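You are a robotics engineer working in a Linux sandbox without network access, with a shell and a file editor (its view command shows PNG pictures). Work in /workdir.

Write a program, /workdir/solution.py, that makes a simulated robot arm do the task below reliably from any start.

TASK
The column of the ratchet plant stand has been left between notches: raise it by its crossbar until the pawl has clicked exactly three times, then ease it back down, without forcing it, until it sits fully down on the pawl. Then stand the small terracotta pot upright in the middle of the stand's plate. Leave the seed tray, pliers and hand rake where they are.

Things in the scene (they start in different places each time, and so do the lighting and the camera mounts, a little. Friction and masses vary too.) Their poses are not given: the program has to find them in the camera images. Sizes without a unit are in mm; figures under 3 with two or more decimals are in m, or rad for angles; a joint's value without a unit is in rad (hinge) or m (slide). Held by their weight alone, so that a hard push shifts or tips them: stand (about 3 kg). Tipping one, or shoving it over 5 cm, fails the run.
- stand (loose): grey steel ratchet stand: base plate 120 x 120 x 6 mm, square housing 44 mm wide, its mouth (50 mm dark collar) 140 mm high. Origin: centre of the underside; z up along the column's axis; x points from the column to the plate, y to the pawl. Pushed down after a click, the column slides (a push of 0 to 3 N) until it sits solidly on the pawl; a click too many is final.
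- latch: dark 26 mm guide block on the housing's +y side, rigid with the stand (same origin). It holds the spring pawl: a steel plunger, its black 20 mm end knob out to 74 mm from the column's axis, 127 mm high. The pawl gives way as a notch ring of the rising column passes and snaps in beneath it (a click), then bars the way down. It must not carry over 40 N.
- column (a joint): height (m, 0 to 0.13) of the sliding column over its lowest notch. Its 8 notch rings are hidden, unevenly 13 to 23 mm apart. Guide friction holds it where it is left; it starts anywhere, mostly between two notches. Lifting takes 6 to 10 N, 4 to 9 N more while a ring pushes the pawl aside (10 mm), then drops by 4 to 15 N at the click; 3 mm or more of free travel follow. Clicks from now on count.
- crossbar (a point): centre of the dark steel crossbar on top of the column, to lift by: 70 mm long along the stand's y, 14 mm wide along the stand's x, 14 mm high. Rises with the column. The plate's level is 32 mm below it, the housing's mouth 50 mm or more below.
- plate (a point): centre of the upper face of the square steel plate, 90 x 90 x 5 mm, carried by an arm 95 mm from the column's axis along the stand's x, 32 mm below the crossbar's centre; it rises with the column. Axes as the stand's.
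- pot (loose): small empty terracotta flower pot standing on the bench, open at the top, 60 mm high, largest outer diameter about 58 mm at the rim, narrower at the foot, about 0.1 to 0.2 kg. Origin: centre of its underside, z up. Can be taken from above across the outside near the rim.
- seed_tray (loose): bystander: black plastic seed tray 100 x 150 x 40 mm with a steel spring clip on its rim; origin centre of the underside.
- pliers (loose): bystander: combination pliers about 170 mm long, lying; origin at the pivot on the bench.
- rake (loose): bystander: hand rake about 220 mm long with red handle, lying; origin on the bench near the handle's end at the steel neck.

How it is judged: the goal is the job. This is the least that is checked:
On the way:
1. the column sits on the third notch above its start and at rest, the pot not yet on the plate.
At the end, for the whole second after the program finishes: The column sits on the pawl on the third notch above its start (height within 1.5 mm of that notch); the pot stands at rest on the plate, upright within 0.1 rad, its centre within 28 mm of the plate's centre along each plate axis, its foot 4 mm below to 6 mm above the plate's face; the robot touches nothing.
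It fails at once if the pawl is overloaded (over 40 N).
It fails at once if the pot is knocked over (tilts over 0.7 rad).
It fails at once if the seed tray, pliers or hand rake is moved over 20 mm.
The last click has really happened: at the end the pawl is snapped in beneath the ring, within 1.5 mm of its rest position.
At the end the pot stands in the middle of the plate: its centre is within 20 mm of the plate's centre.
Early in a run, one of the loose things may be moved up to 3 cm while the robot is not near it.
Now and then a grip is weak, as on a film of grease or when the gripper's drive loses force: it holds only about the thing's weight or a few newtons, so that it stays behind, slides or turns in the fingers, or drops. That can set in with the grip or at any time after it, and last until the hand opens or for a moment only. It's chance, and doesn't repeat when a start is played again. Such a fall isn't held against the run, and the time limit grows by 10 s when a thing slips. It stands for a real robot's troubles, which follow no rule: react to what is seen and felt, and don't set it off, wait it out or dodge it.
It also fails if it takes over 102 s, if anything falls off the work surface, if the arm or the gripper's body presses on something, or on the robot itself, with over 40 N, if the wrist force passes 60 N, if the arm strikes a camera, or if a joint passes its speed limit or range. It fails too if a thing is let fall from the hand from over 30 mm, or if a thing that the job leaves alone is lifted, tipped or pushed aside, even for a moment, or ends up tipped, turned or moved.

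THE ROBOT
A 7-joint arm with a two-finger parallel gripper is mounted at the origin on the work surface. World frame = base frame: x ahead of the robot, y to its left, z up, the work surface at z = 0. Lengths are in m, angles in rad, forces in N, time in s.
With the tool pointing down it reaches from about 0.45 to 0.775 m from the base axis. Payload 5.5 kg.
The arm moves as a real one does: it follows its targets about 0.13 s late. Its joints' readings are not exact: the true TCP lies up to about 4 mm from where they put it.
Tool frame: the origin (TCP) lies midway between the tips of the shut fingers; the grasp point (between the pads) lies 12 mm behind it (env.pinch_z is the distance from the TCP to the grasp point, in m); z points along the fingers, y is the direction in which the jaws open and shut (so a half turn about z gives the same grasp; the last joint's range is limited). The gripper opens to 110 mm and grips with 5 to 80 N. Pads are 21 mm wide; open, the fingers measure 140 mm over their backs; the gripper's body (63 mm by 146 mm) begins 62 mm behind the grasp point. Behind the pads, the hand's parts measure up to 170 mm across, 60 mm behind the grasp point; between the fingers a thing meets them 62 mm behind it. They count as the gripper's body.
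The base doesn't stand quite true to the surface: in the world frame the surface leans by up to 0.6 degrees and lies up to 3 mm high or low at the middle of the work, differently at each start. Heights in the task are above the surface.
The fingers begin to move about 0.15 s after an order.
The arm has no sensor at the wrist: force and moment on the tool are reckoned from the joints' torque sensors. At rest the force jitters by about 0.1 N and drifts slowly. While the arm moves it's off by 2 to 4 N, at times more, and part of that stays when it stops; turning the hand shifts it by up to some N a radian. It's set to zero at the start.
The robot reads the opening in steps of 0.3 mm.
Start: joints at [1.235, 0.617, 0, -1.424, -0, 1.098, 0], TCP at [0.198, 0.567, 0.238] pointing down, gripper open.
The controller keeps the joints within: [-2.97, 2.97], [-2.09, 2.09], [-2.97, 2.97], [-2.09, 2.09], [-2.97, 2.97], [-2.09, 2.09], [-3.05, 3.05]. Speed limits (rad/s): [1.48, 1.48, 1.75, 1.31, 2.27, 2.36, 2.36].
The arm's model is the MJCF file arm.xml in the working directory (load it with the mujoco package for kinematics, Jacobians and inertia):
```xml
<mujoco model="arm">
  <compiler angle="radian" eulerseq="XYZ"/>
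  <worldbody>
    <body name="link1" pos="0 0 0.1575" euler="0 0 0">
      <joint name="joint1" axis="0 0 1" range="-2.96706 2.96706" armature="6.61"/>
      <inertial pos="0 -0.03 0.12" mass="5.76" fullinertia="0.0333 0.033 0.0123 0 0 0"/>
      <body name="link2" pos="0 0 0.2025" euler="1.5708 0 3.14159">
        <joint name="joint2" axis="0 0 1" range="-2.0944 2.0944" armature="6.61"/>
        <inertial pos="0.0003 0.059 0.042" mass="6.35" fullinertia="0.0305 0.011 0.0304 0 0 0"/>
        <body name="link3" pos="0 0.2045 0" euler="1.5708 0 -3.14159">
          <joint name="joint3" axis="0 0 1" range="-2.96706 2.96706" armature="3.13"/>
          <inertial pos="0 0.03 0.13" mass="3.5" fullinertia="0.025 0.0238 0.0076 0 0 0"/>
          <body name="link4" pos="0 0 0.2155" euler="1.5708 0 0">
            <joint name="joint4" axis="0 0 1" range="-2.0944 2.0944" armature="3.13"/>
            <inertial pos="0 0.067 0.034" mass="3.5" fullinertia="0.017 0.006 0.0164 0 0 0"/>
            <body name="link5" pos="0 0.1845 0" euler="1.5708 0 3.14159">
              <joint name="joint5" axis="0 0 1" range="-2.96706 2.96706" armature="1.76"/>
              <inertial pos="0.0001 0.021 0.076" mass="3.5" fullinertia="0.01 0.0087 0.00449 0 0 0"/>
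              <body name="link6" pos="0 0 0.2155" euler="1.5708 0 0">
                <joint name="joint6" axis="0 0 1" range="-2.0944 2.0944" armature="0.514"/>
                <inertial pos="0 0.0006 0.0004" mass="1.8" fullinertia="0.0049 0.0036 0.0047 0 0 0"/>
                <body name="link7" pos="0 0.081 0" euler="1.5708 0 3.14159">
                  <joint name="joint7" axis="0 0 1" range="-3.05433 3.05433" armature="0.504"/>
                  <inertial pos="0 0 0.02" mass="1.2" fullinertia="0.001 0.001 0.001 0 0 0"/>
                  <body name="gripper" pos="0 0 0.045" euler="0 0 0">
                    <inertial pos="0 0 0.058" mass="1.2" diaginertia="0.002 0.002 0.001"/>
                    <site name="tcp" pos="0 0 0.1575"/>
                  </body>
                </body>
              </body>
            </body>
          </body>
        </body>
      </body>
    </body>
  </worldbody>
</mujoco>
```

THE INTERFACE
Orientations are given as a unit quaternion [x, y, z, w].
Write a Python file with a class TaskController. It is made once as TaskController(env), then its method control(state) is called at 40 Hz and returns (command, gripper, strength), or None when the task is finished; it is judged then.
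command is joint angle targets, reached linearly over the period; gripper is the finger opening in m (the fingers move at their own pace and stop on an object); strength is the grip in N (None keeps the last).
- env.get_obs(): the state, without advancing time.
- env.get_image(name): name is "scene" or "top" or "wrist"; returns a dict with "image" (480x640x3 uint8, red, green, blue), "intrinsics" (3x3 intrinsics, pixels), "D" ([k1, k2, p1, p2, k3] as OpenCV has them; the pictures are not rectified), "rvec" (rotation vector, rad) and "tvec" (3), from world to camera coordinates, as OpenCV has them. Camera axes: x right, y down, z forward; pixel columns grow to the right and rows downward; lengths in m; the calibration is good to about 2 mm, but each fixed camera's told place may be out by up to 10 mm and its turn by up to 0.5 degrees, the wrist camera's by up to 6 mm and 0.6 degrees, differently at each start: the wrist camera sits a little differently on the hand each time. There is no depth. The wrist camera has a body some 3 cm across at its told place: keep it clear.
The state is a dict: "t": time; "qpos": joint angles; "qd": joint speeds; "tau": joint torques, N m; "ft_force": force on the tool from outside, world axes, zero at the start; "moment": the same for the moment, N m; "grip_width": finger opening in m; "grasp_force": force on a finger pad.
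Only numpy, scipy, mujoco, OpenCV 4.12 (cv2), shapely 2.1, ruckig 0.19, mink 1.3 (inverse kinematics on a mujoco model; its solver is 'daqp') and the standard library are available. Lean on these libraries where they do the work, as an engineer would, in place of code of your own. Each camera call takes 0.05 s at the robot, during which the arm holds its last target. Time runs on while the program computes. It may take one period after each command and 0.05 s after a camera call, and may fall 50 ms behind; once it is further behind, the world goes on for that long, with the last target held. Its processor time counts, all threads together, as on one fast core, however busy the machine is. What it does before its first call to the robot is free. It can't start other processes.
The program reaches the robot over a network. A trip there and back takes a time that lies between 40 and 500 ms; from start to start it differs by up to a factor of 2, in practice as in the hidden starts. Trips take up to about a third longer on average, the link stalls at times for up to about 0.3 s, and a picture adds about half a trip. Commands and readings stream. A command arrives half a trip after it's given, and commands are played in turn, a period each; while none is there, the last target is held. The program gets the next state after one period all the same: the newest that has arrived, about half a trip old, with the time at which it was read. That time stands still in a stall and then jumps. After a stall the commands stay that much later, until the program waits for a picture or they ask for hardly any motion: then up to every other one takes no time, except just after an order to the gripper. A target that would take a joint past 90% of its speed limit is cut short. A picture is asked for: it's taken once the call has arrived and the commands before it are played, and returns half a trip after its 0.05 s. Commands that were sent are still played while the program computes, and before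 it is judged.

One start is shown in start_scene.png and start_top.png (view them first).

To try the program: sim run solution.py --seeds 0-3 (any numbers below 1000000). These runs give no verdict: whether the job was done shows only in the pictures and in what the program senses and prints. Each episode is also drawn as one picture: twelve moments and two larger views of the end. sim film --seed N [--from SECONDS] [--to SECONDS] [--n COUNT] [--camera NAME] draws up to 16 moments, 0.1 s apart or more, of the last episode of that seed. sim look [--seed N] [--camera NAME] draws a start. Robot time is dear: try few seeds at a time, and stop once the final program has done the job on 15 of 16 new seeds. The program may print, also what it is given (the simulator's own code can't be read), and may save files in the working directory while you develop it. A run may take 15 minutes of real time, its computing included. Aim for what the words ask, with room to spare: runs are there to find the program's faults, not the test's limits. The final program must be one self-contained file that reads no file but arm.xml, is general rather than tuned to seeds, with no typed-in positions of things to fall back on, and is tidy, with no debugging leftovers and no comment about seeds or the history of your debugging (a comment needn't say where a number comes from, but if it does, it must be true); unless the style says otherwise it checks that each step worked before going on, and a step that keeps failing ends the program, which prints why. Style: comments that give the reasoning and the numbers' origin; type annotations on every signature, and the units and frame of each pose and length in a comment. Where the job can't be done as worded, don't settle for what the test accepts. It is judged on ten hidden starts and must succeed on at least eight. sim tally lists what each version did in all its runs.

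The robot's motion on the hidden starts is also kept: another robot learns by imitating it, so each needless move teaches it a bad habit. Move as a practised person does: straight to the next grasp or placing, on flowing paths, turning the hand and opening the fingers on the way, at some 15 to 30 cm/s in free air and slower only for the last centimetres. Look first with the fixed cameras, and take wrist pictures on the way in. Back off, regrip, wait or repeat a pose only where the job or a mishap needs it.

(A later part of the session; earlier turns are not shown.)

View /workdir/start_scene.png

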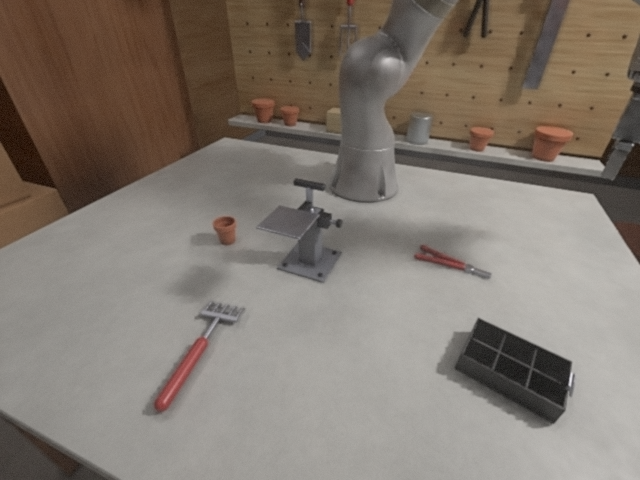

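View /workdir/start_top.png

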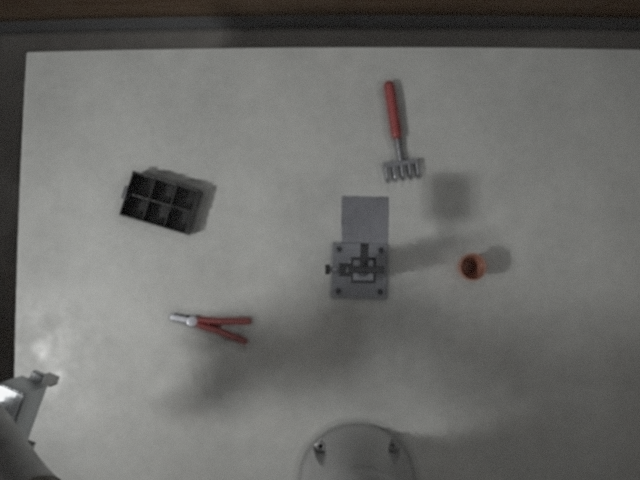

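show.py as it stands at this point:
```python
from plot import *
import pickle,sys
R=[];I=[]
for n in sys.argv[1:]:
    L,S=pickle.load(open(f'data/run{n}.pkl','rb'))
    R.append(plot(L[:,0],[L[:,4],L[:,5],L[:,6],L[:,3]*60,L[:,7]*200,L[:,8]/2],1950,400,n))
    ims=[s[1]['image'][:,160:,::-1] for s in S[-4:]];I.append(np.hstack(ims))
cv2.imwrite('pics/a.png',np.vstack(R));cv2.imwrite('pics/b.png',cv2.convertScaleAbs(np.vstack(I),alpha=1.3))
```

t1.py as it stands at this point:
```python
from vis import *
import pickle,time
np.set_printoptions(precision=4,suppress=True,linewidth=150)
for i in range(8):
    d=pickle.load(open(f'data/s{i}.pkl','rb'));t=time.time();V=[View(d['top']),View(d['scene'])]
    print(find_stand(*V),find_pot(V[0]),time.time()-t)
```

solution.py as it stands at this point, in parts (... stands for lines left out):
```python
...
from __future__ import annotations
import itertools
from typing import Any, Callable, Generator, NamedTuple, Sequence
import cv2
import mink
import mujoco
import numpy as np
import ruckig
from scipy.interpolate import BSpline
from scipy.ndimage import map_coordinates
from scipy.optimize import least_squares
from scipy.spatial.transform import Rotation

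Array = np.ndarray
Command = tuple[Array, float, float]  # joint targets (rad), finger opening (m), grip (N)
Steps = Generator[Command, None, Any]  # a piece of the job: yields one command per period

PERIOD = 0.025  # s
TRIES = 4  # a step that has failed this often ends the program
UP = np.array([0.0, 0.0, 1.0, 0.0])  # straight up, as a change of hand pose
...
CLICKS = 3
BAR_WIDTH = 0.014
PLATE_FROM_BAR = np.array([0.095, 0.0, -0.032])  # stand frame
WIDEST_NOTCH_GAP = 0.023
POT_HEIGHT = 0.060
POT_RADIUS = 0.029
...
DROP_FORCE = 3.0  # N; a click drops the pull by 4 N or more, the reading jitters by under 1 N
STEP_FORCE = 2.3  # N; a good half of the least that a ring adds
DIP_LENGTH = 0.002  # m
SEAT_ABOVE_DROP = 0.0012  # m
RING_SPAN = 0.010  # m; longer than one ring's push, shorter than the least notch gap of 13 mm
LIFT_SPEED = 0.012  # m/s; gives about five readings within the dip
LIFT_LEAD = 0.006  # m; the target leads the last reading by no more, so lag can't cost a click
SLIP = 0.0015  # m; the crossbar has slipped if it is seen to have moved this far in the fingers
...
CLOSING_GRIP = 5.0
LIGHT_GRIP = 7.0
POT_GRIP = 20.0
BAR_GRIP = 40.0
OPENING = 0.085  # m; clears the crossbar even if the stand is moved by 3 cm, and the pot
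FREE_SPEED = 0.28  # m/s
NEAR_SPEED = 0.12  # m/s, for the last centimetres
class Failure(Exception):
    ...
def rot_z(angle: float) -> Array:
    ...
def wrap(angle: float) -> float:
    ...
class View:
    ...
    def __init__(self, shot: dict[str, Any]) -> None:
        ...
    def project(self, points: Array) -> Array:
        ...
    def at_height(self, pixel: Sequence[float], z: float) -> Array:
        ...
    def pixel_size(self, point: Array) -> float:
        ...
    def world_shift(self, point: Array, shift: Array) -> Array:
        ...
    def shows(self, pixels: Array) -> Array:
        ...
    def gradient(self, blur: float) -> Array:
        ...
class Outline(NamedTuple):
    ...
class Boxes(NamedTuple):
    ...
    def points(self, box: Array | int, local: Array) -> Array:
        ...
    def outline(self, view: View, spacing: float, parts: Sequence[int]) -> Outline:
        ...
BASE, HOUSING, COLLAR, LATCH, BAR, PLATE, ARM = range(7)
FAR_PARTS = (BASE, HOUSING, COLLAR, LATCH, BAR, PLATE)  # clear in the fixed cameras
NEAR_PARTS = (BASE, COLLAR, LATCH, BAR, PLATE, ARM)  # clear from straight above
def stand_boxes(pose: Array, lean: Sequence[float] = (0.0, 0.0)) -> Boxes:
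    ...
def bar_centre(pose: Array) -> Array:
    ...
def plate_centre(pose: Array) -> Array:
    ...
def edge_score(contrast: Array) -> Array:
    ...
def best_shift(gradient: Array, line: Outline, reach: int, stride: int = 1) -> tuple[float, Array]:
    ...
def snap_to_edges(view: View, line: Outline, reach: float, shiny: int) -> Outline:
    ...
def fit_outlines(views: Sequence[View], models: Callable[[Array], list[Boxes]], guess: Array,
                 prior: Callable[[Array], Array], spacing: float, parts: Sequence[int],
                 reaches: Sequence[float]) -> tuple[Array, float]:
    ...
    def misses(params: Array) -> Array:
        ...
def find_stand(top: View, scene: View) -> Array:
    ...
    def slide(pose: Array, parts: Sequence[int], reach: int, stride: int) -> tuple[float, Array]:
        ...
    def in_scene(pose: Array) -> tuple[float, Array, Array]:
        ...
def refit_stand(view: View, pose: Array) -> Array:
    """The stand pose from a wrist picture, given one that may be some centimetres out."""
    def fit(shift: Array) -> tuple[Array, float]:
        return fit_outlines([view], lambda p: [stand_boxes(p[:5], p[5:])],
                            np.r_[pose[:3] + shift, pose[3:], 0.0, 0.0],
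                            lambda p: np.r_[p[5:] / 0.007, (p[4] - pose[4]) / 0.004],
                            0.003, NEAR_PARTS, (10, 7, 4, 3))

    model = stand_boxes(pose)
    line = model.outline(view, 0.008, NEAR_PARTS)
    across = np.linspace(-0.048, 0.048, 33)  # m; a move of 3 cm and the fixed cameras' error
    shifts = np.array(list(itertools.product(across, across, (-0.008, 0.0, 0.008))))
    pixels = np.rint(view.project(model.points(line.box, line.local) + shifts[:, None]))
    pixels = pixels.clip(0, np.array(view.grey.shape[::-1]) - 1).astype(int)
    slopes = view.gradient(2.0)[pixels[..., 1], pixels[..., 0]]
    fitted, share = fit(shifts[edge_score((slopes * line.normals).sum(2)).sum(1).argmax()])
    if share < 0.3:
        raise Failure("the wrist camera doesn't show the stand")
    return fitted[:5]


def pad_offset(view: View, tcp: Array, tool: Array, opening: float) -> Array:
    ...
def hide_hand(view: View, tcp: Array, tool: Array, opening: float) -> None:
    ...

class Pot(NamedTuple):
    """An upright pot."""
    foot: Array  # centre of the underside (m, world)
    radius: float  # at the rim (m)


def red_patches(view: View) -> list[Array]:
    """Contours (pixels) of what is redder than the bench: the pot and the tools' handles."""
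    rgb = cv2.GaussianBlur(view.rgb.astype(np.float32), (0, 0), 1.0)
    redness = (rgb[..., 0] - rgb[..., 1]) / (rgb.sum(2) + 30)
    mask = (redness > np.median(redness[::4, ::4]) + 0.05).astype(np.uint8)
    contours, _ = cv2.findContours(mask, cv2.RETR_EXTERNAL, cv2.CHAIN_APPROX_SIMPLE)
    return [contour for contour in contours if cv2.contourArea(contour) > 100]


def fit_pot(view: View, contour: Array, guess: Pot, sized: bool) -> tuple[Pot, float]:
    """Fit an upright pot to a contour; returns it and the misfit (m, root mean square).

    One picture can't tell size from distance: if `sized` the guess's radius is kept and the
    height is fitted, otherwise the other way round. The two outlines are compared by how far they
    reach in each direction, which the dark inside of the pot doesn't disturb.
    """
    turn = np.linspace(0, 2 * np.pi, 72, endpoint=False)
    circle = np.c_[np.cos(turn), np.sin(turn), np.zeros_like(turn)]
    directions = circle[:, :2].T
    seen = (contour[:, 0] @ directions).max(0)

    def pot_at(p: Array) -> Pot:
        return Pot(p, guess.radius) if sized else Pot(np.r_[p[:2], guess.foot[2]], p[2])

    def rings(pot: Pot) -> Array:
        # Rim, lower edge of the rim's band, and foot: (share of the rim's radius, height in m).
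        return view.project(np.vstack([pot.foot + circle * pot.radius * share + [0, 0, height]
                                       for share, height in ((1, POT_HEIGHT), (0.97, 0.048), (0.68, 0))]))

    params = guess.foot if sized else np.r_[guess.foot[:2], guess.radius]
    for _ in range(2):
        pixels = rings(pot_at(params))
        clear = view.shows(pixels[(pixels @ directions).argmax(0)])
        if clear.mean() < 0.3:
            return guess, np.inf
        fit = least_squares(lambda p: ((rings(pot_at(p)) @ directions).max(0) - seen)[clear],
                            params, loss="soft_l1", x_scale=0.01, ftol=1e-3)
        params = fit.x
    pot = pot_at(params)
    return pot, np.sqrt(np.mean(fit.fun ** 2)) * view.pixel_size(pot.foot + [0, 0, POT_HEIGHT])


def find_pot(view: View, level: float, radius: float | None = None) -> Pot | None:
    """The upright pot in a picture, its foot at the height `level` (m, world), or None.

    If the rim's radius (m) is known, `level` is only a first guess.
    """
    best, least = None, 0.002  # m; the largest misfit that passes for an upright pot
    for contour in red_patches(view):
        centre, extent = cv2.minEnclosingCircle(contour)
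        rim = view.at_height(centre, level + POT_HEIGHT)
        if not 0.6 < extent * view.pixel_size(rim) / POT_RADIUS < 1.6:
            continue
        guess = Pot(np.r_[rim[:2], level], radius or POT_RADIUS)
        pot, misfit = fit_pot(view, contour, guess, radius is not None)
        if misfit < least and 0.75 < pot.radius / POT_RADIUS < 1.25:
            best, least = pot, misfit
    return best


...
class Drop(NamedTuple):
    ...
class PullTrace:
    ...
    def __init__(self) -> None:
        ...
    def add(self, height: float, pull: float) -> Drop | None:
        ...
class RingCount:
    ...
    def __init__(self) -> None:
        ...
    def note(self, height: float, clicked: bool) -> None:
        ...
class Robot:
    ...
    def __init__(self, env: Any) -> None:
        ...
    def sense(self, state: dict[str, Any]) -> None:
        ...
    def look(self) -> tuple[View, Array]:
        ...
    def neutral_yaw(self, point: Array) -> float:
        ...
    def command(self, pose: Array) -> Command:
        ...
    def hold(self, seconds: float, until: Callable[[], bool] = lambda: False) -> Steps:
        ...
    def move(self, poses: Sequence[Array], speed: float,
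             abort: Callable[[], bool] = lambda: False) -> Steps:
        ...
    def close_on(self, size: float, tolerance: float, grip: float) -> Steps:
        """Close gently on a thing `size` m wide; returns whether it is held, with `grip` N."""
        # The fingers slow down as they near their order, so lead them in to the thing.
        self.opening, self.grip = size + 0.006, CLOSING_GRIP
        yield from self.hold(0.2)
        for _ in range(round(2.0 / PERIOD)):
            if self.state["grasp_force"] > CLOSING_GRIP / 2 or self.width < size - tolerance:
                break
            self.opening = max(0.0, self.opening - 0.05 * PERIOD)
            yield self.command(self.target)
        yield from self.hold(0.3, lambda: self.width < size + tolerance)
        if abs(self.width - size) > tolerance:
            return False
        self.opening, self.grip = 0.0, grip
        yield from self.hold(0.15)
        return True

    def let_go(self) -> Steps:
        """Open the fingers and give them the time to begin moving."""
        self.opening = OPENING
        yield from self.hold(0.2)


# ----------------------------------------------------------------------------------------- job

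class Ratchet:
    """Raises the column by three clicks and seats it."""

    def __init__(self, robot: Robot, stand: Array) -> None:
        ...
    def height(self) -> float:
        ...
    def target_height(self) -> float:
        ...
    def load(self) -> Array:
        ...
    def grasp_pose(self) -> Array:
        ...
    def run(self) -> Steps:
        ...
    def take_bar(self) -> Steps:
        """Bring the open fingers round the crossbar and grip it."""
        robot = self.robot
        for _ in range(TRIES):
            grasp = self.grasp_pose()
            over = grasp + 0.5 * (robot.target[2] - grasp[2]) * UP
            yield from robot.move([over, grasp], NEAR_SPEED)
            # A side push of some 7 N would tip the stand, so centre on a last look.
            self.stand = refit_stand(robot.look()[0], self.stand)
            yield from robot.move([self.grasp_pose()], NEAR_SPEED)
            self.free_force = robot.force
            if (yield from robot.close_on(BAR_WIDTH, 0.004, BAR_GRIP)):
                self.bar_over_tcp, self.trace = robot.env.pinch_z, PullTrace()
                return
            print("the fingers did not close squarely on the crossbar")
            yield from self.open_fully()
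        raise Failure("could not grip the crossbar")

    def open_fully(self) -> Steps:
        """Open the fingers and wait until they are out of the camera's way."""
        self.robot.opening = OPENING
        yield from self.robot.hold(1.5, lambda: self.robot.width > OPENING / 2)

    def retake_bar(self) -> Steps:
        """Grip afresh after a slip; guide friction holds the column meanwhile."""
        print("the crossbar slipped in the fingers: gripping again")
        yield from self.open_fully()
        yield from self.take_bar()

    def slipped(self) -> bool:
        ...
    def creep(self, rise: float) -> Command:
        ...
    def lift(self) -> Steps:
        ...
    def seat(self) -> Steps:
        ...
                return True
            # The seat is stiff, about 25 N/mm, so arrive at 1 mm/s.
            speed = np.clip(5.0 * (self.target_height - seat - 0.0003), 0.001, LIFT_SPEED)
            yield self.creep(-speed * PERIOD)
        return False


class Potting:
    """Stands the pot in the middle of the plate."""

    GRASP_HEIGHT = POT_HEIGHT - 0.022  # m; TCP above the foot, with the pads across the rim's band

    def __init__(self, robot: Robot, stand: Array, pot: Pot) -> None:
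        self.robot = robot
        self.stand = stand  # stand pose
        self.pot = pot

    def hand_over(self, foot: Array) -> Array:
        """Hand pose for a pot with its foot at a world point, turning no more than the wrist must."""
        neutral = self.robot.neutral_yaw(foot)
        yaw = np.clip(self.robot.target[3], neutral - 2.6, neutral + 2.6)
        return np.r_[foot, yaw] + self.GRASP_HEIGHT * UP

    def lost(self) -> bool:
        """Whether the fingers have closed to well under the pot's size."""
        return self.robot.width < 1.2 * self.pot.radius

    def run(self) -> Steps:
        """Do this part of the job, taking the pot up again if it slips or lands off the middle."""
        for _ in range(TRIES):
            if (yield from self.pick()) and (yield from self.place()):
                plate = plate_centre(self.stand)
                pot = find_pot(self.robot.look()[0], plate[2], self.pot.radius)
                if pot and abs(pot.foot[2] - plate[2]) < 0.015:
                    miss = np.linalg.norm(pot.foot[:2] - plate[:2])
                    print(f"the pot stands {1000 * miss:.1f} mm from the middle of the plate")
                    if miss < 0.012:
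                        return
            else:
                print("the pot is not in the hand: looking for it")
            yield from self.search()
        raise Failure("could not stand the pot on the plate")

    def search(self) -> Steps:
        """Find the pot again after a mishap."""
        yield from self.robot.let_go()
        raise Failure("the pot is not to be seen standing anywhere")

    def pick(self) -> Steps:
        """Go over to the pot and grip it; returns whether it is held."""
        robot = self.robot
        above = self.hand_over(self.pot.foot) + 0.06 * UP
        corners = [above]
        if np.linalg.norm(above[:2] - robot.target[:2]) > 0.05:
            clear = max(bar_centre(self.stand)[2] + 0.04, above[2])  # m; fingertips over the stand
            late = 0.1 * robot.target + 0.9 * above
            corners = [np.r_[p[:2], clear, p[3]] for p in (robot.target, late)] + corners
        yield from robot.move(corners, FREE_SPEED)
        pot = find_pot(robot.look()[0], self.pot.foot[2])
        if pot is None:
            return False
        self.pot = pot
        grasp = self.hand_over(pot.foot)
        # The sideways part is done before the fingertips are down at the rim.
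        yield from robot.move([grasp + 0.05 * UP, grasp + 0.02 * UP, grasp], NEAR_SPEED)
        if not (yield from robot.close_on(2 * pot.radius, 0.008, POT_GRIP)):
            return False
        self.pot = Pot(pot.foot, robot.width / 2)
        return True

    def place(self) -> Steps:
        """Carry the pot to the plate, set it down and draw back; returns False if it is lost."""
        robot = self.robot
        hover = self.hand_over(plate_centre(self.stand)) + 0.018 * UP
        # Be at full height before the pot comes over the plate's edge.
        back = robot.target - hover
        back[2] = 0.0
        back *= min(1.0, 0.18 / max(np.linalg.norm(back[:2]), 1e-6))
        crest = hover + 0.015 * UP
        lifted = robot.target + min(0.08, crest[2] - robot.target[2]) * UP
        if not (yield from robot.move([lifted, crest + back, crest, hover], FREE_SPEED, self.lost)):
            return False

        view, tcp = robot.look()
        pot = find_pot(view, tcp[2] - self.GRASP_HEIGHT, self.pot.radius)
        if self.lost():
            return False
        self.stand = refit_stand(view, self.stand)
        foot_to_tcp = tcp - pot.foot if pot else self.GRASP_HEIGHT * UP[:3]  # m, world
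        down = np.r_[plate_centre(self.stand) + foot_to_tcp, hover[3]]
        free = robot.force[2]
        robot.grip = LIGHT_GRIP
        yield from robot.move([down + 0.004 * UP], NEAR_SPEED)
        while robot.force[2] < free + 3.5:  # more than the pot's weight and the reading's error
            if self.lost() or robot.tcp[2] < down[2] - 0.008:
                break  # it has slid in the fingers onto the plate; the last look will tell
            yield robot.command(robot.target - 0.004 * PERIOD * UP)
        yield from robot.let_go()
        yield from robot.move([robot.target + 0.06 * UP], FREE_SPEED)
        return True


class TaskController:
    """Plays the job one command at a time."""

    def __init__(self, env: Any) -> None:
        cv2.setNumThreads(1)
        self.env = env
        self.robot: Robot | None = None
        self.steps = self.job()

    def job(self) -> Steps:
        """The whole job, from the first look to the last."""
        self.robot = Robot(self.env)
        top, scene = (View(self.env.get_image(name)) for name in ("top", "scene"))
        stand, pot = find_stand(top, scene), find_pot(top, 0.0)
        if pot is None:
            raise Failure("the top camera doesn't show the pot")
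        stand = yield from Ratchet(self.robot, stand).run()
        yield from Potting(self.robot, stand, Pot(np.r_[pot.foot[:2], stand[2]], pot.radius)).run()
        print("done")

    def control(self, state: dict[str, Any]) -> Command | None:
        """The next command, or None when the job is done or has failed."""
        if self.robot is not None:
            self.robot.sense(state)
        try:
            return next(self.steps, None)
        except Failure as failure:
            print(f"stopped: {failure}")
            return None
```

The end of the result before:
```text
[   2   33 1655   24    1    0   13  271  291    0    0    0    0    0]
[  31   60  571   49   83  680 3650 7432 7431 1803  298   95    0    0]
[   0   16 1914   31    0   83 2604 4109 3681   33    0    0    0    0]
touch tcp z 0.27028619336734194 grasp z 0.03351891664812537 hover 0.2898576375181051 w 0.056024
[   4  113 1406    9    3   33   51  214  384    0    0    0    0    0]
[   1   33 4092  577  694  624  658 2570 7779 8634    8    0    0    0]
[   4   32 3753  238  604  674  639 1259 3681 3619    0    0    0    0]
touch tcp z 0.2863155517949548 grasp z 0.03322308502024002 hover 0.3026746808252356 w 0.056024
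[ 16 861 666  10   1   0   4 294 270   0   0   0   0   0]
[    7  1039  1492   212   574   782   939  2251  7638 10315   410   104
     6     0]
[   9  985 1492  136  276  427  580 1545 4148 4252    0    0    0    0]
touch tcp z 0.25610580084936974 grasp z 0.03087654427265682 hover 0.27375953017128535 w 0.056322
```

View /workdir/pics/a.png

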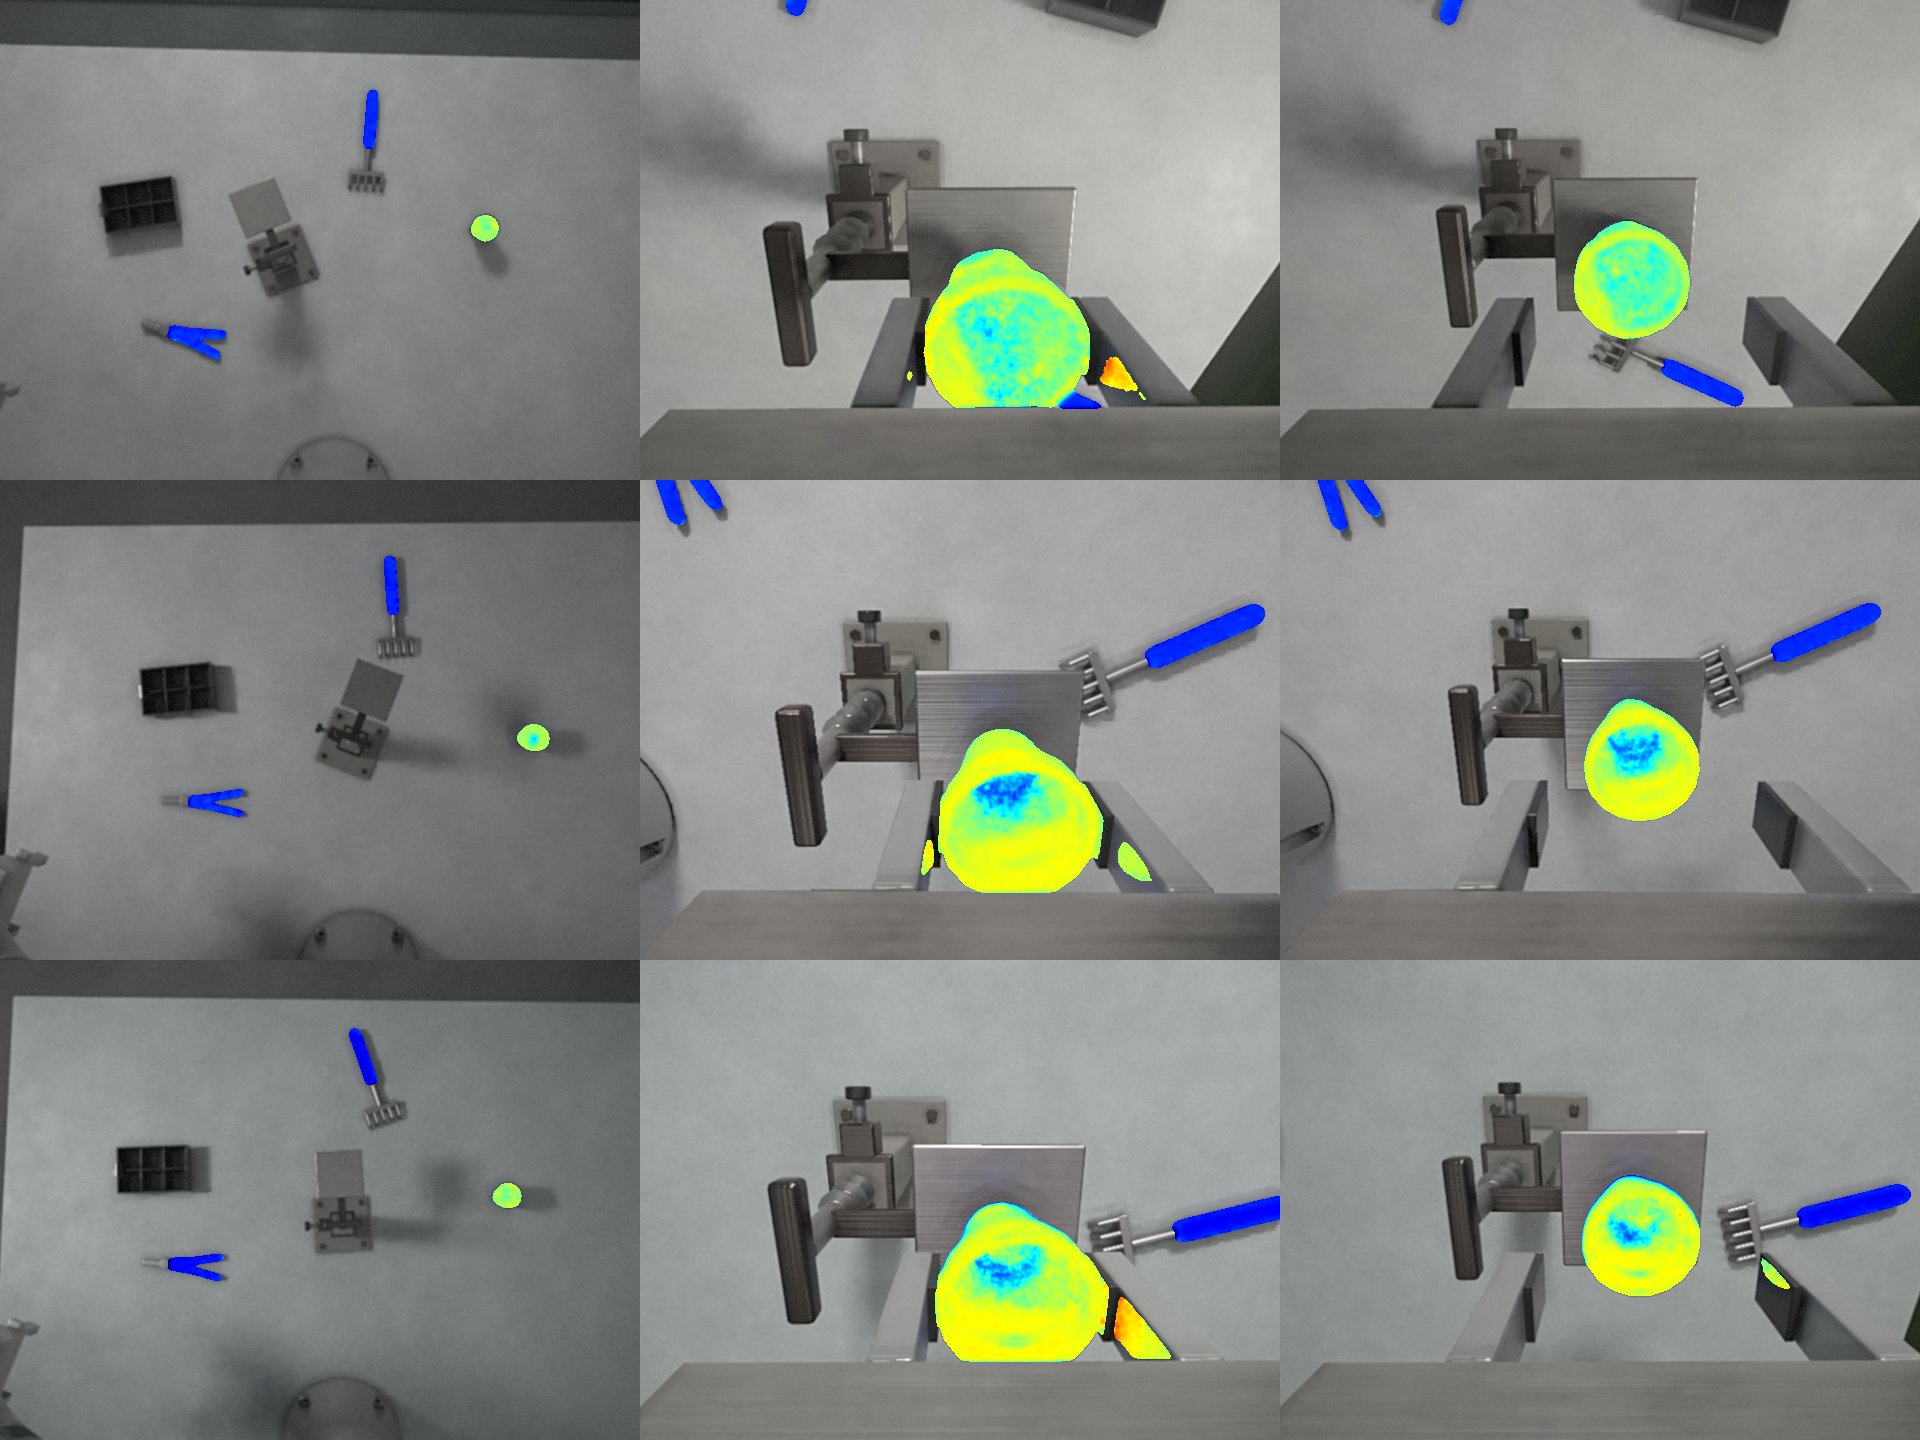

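```bash
cd /workdir; cat > ed1.py <<'E'
s=open('solution.py').read()
def rep(a,b):
    global s
    assert s.count(a)==1,(a,s.count(a)); s=s.replace(a,b)
def between(a,b,new):
    global s
    i=s.index(a);j=s.index(b,i);s=s[:i]+new+s[j:]
rep("from scipy.spatial.transform import Rotation\n","from shapely import LineString, MultiPoint, Point\n")
between("def red_patches","def fit_pot",'''def terracotta_patches(view: View) -> list[Array]:
    """Contours (pixels) of what has the pot's colour, leaving out its reflection in the fingers."""
    rgb = cv2.GaussianBlur(view.rgb.astype(np.float32), (0, 0), 1.0)
    sparse = rgb[::8, ::8] + 1
    tint = np.median(sparse / sparse.mean(2, keepdims=True), axis=(0, 1))  # of the grey bench
    red, green, blue = cv2.split(rgb / tint)
    # In the pictures green lies about 0.23 of the way from blue to red on the pot, 0 on the handles.
    mask = (red - green > 0.05 * (red + green + blue + 30)) & (green - blue > 0.1 * (red - blue))
    mask = cv2.morphologyEx(np.uint8(mask & (view.hidden == 0)), cv2.MORPH_OPEN, np.ones((3, 3)))
    contours, _ = cv2.findContours(mask, cv2.RETR_EXTERNAL, cv2.CHAIN_APPROX_SIMPLE)
    return [contour for contour in contours if cv2.contourArea(contour) > 100]


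''')
rep("in red_patches(view)","in terracotta_patches(view)")
rep("best, least = None, 0.002 ","best, least = None, 0.0018 ")
between("    def fit(shift: Array)","    model = stand_boxes(pose)","")
rep('''    fitted, share = fit(shifts[edge_score((slopes * line.normals).sum(2)).sum(1).argmax()])
''','''    shift = shifts[edge_score((slopes * line.normals).sum(2)).sum(1).argmax()]
    # The lean takes up the bench's slope and the camera's turn, up to 0.6 degrees each.
    fitted, share = fit_outlines([view], lambda p: [stand_boxes(p[:5], p[5:])],
                                 np.r_[pose[:3] + shift, pose[3:], 0.0, 0.0],
                                 lambda p: np.r_[p[5:] / 0.007, (p[4] - pose[4]) / 0.004],
                                 0.003, NEAR_PARTS, (10, 7, 4, 3))
''')
rep('''            # A side push of some 7 N would tip the stand, so centre on a last look.
''','''            # A side push of some 7 N would tip the stand, so centre on a last, steady look.
            yield from robot.hold(ARM_LAG)
''')
rep("TRIES = 4 ","ARM_LAG = 0.15  # s; the arm is 0.13 s behind its targets\nTRIES = 4 ")
rep('''        yield from self.hold(0.15)
        return True
''','''        yield from self.hold(1.2, lambda: not self.grip_is_weak())  # longest trip and a stall
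        return not self.grip_is_weak()

    def grip_is_weak(self) -> bool:
        """Whether the pads press with much less than the force that was ordered."""
        return self.state["grasp_force"] < 0.6 * self.grip
''')
rep('''        yield from self.hold(0.2)


# ---''','''        yield from self.hold(0.2)

    def open_wide(self) -> Steps:
        """Open the fingers and wait until they have got there, so that a picture can be read."""
        self.opening = OPENING
        yield from self.hold(1.5, lambda: self.width > OPENING - 0.004)


# ---''')
between("    def open_fully","    def retake_bar","")
s=s.replace("self.open_fully()","self.robot.open_wide()")
rep("the fingers did not close squarely on the crossbar","the fingers have no firm hold of the crossbar: gripping again")
between("class Potting:","class TaskController",'''class Potting:
    """Stands the pot in the middle of the plate."""

    GRASP_HEIGHT = POT_HEIGHT - 0.022  # m; TCP above the foot, with the pads across the rim's band
    LOOK_HEIGHT = 0.06  # m; hand above the grasp when the wrist camera looks at the standing pot

    def __init__(self, robot: Robot, stand: Array, pot: Pot) -> None:
        self.robot = robot
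        self.stand = stand  # stand pose
        self.pot = pot  # where it last stood

    def run(self) -> Steps:
        """Do this part of the job, taking the pot up again if it slips or lands off the middle."""
        for _ in range(TRIES):
            if (yield from self.pick()):
                yield from self.carry()
            yield from self.locate()
            miss = np.linalg.norm(self.pot.foot - plate_centre(self.stand))
            print(f"the pot stands {1000 * miss:.0f} mm from the middle of the plate")
            if miss < 0.012:  # well inside the 20 mm that are asked for
                return
        raise Failure("could not stand the pot in the middle of the plate")

    def on_plate(self, foot: Array) -> bool:
        """Whether a pot with its foot at this world point is on the plate."""
        return np.linalg.norm(foot - plate_centre(self.stand)) < 0.06

    def gap_to_stand(self, shape: LineString | Point) -> float:
        """Distance (m), seen from above, from a shape in the world's x and y to the stand."""
        corners = np.array([(-0.025, -0.035), (-0.025, 0.074), (0.14, -0.045), (0.14, 0.045)])
        placed = corners @ rot_z(self.stand[3])[:2, :2].T + self.stand[:2]  # crossbar, knob, plate
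        return MultiPoint(placed).convex_hull.distance(shape)

    def hand_over(self, foot: Array) -> Array:
        """Hand pose for a pot with its foot at a world point, turning the hand as little as may be."""
        neutral = self.robot.neutral_yaw(foot)
        least = np.clip(self.robot.target[3], neutral - 2.6, neutral + 2.6)  # within the last joint
        for yaw in least + np.array(sorted(np.linspace(-3.0, 3.0, 21), key=abs)):
            # The hand's two ends and the camera (m, tool frame), each some 4 cm round.
            parts = np.array([(0, -0.06), (0, 0.06), (-0.06, 0)]) @ rot_z(yaw)[:2, :2].T + foot[:2]
            clear = self.gap_to_stand(LineString(parts)) > 0.045
            if abs(yaw - neutral) < 2.7 and (clear or self.on_plate(foot)):
                return np.r_[foot, yaw] + self.GRASP_HEIGHT * UP
        raise Failure("the pot stands too close to the stand for the hand to get at it")

    def travel(self, pose: Array) -> Steps:
        """Take the empty hand to a hand pose, arching over the stand if that is near the way."""
        start, corners = self.robot.target, [pose]
        far = np.linalg.norm(pose[:2] - start[:2]) > 0.05
        if far and self.gap_to_stand(LineString([start[:2], pose[:2]])) < 0.11:  # the hand's reach
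            clear = max(bar_centre(self.stand)[2] + 0.04, pose[2])  # m; fingertips over the crossbar
            corners = [np.r_[p[:2], clear, p[3]] for p in (start, 0.1 * start + 0.9 * pose)] + corners
        yield from self.robot.move(corners, FREE_SPEED)

    def spot(self, view: View) -> bool:
        """Note where a picture shows the pot standing; returns False if it doesn't."""
        for level in (plate_centre(self.stand)[2], self.stand[2]):
            pot = find_pot(view, level)
            # At the wrong level it comes out the wrong size.
            if pot and abs(pot.radius / self.pot.radius - 1) < 0.2:
                reachable = 0.35 < np.linalg.norm(pot.foot[:2]) < 0.78
                if self.on_plate(pot.foot) or (level == self.stand[2] and reachable):
                    self.pot = pot
                    return True
        return False

    def locate(self) -> Steps:
        """Find where the pot has come to stand, with the hand open above it or beside it."""
        robot = self.robot
        yield from robot.open_wide()
        for _ in range(2):
            if self.spot(robot.look()[0]):
                return
            if any(self.spot(View(robot.env.get_image(name))) for name in ("scene", "top")):
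                return
            yield from robot.move([robot.target + 0.06 * UP], NEAR_SPEED)  # for a wider view
        raise Failure("the pot is nowhere to be seen standing upright")

    def pick(self) -> Steps:
        """Go over to the pot and grip it; returns whether it is held."""
        robot = self.robot
        yield from self.travel(self.hand_over(self.pot.foot) + self.LOOK_HEIGHT * UP)
        if not self.spot(robot.look()[0]):
            return False
        grasp = self.hand_over(self.pot.foot)
        # The sideways part is done before the fingertips are down at the rim.
        yield from robot.move([grasp + 0.05 * UP, grasp + 0.02 * UP, grasp], NEAR_SPEED)
        for _ in range(2):
            if (yield from robot.close_on(2 * self.pot.radius, 0.008, POT_GRIP)):
                self.pot = Pot(self.pot.foot, robot.width / 2)
                return True
            print("the fingers have no firm hold of the pot")
            yield from robot.open_wide()
        yield from robot.move([grasp + self.LOOK_HEIGHT * UP], FREE_SPEED)
        return False

    def lost(self) -> bool:
        """Whether the fingers have closed to well under the pot's size."""
        return self.robot.width < 1.2 * self.pot.radius

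    def carry(self) -> Steps:
        """Take the held pot to the plate and set it down, unless the grip fails on the way."""
        robot = self.robot
        start = robot.target
        hover = self.hand_over(plate_centre(self.stand)) + 0.02 * UP
        # Be at full height before the pot, even if it has slid down, comes over the plate's edge.
        crest = hover + 0.015 * UP
        back = (start - hover) * (1 - UP)
        back *= 0.18 / max(np.linalg.norm(back[:2]), 0.18)
        lifted = start + min(0.08, crest[2] - start[2]) * UP

        def turn_back() -> bool:
            # With a failing grip make for whichever is nearer, the bench or the plate.
            early = np.linalg.norm(robot.target - start) < np.linalg.norm(robot.target - hover)
            return self.lost() or (early and robot.grip_is_weak())

        if (yield from robot.move([lifted, crest + back, crest, hover], FREE_SPEED, turn_back)):
            yield from self.set_down(self.aim(), NEAR_SPEED)
        elif not self.lost():
            print("the grip on the pot is failing: putting it back")
            yield from self.set_down(start, FREE_SPEED)
        if self.lost():
            print("the pot slid out of the fingers")

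    def aim(self) -> Array:
        """Look at the held pot and the plate; returns the hand pose that joins them."""
        view, tcp = self.robot.look()
        # The plate's height was felt at the seat, which is better than this picture can tell it.
        self.stand[[0, 1, 3]] = refit_stand(view, self.stand)[[0, 1, 3]]
        gripped = tcp - self.GRASP_HEIGHT * UP[:3]  # the foot, if the pot is where it was gripped
        pot = find_pot(view, gripped[2], self.pot.radius)
        foot = pot.foot if pot else gripped
        return np.r_[tcp + plate_centre(self.stand) - foot, self.robot.target[3]]

    def set_down(self, pose: Array, speed: float) -> Steps:
        """Lower the pot until it touches, near this hand pose, then let go and draw back."""
        robot = self.robot
        free = robot.force[2]
        if not (yield from robot.move([pose + 0.003 * UP], speed, self.lost)):
            return
        robot.grip = LIGHT_GRIP
        # If no touch is felt the pot is sliding up in a weak grip, and so is down as well.
        while robot.tcp[2] > pose[2] - 0.008 and not self.lost():
            near = robot.tcp[2] < pose[2] + 0.006
            if near and robot.force[2] > free + 3.5:  # over the pot's weight and the reading's error
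                break
            yield robot.command(robot.target - 0.004 * PERIOD * UP)
        yield from robot.let_go()
        yield from robot.move([robot.target + self.LOOK_HEIGHT * UP], FREE_SPEED)


''')
open('solution.py','w').write(s)
E
python ed1.py; cat > t8.py <<'E'
from solution import *
import solution as So, pickle,sys
fp=So.fit_pot
def g(*a):
    r=fp(*a);print('     fit',r[0].foot.round(4),round(r[0].radius,4),round(r[1]*1e3,2));return r
So.fit_pot=g
class Env:
    pinch_z=.0125
    def get_obs(s): return s.s[2]
    def get_image(s,n): return s.s[1]
for n in sys.argv[1:]:
    L,S=pickle.load(open(f'data/run{n}.pkl','rb'));e=Env();e.s=S[0];r=Robot(e);print(n)
    find_pot(View(S[1][1]),0);find_pot(View(S[2][1]),0)
    e.s=S[-4];find_pot(r.look()[0],0)
    e.s=S[-3];v,t=r.look();p=find_pot(v,t[2]-.038,r.width/2);print('in hand',t-p.foot)
    T=L[L[:,0]>S[-3][2]['t']];i=np.argmax(T[:,6]>T[0,6]+3);z=T[i,3]-.038
    e.s=S[-2];find_pot(r.look()[0],z);find_pot(View(S[-1][1]),z)
for i in range(4,8): find_pot(View(pickle.load(open(f'data/s{i}.pkl','rb'))['top']),0)
E
python t8.py 1 2 3
```

```text
1
     fit [ 0.5511 -0.2935  0.    ] 0.0256 1.02
     fit [ 0.9682 -0.1378  0.    ] -0.0145 7.76
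     fit [ 0.5709 -0.2991  0.    ] 0.0265 0.81
     fit [ 0.5544 -0.3046  0.    ] 0.0276 0.51
     fit [0.5645 0.131  0.2553] 0.028 0.53
in hand [ 0.00050583 -0.00054879  0.03639003]
     fit [0.5649 0.13   0.2323] 0.0285 0.58
     fit [0.583  0.1315 0.2323] 0.0304 2.55
2
     fit [ 0.4794 -0.3517  0.    ] 0.0276 0.75
     fit [ 0.9545 -0.1309  0.    ] -0.0156 9.43
     fit [ 0.4803 -0.3365  0.    ] 0.0267 0.67
     fit [ 0.4819 -0.3227  0.    ] 0.0276 0.3
     fit [ 0.5517 -0.0208  0.2672] 0.028 0.21
in hand [-0.00015716 -0.00148338  0.03726903]
     fit [ 0.5509 -0.0227  0.2483] 0.0288 0.38
3
     fit [ 0.5118 -0.349   0.    ] 0.0259 0.73
     fit [ 0.5197 -0.3305  0.    ] 0.026 0.68
     fit [ 0.5078 -0.3355  0.    ] 0.0277 0.29
     fit [0.5188 0.0129 0.2384] 0.0282 0.34
in hand [ 0.00027402 -0.00045931  0.03711498]
     fit [0.5182 0.009  0.2181] 0.0286 0.28
     fit [0.9837 0.0305 0.2181] 0.008 3.91
     fit [0.5219 0.013  0.2181] 0.031 1.42
     fit [ 0.3692 -0.0183  0.2181] 0.03 12.18
     fit [ 0.547 -0.333  0.   ] 0.0262 0.77
     fit [ 0.4992 -0.3515  0.    ] 0.0266 0.68
     fit [ 0.5391 -0.3212  0.    ] 0.0253 0.67
     fit [ 0.4511 -0.256   0.    ] 0.0273 0.56
```

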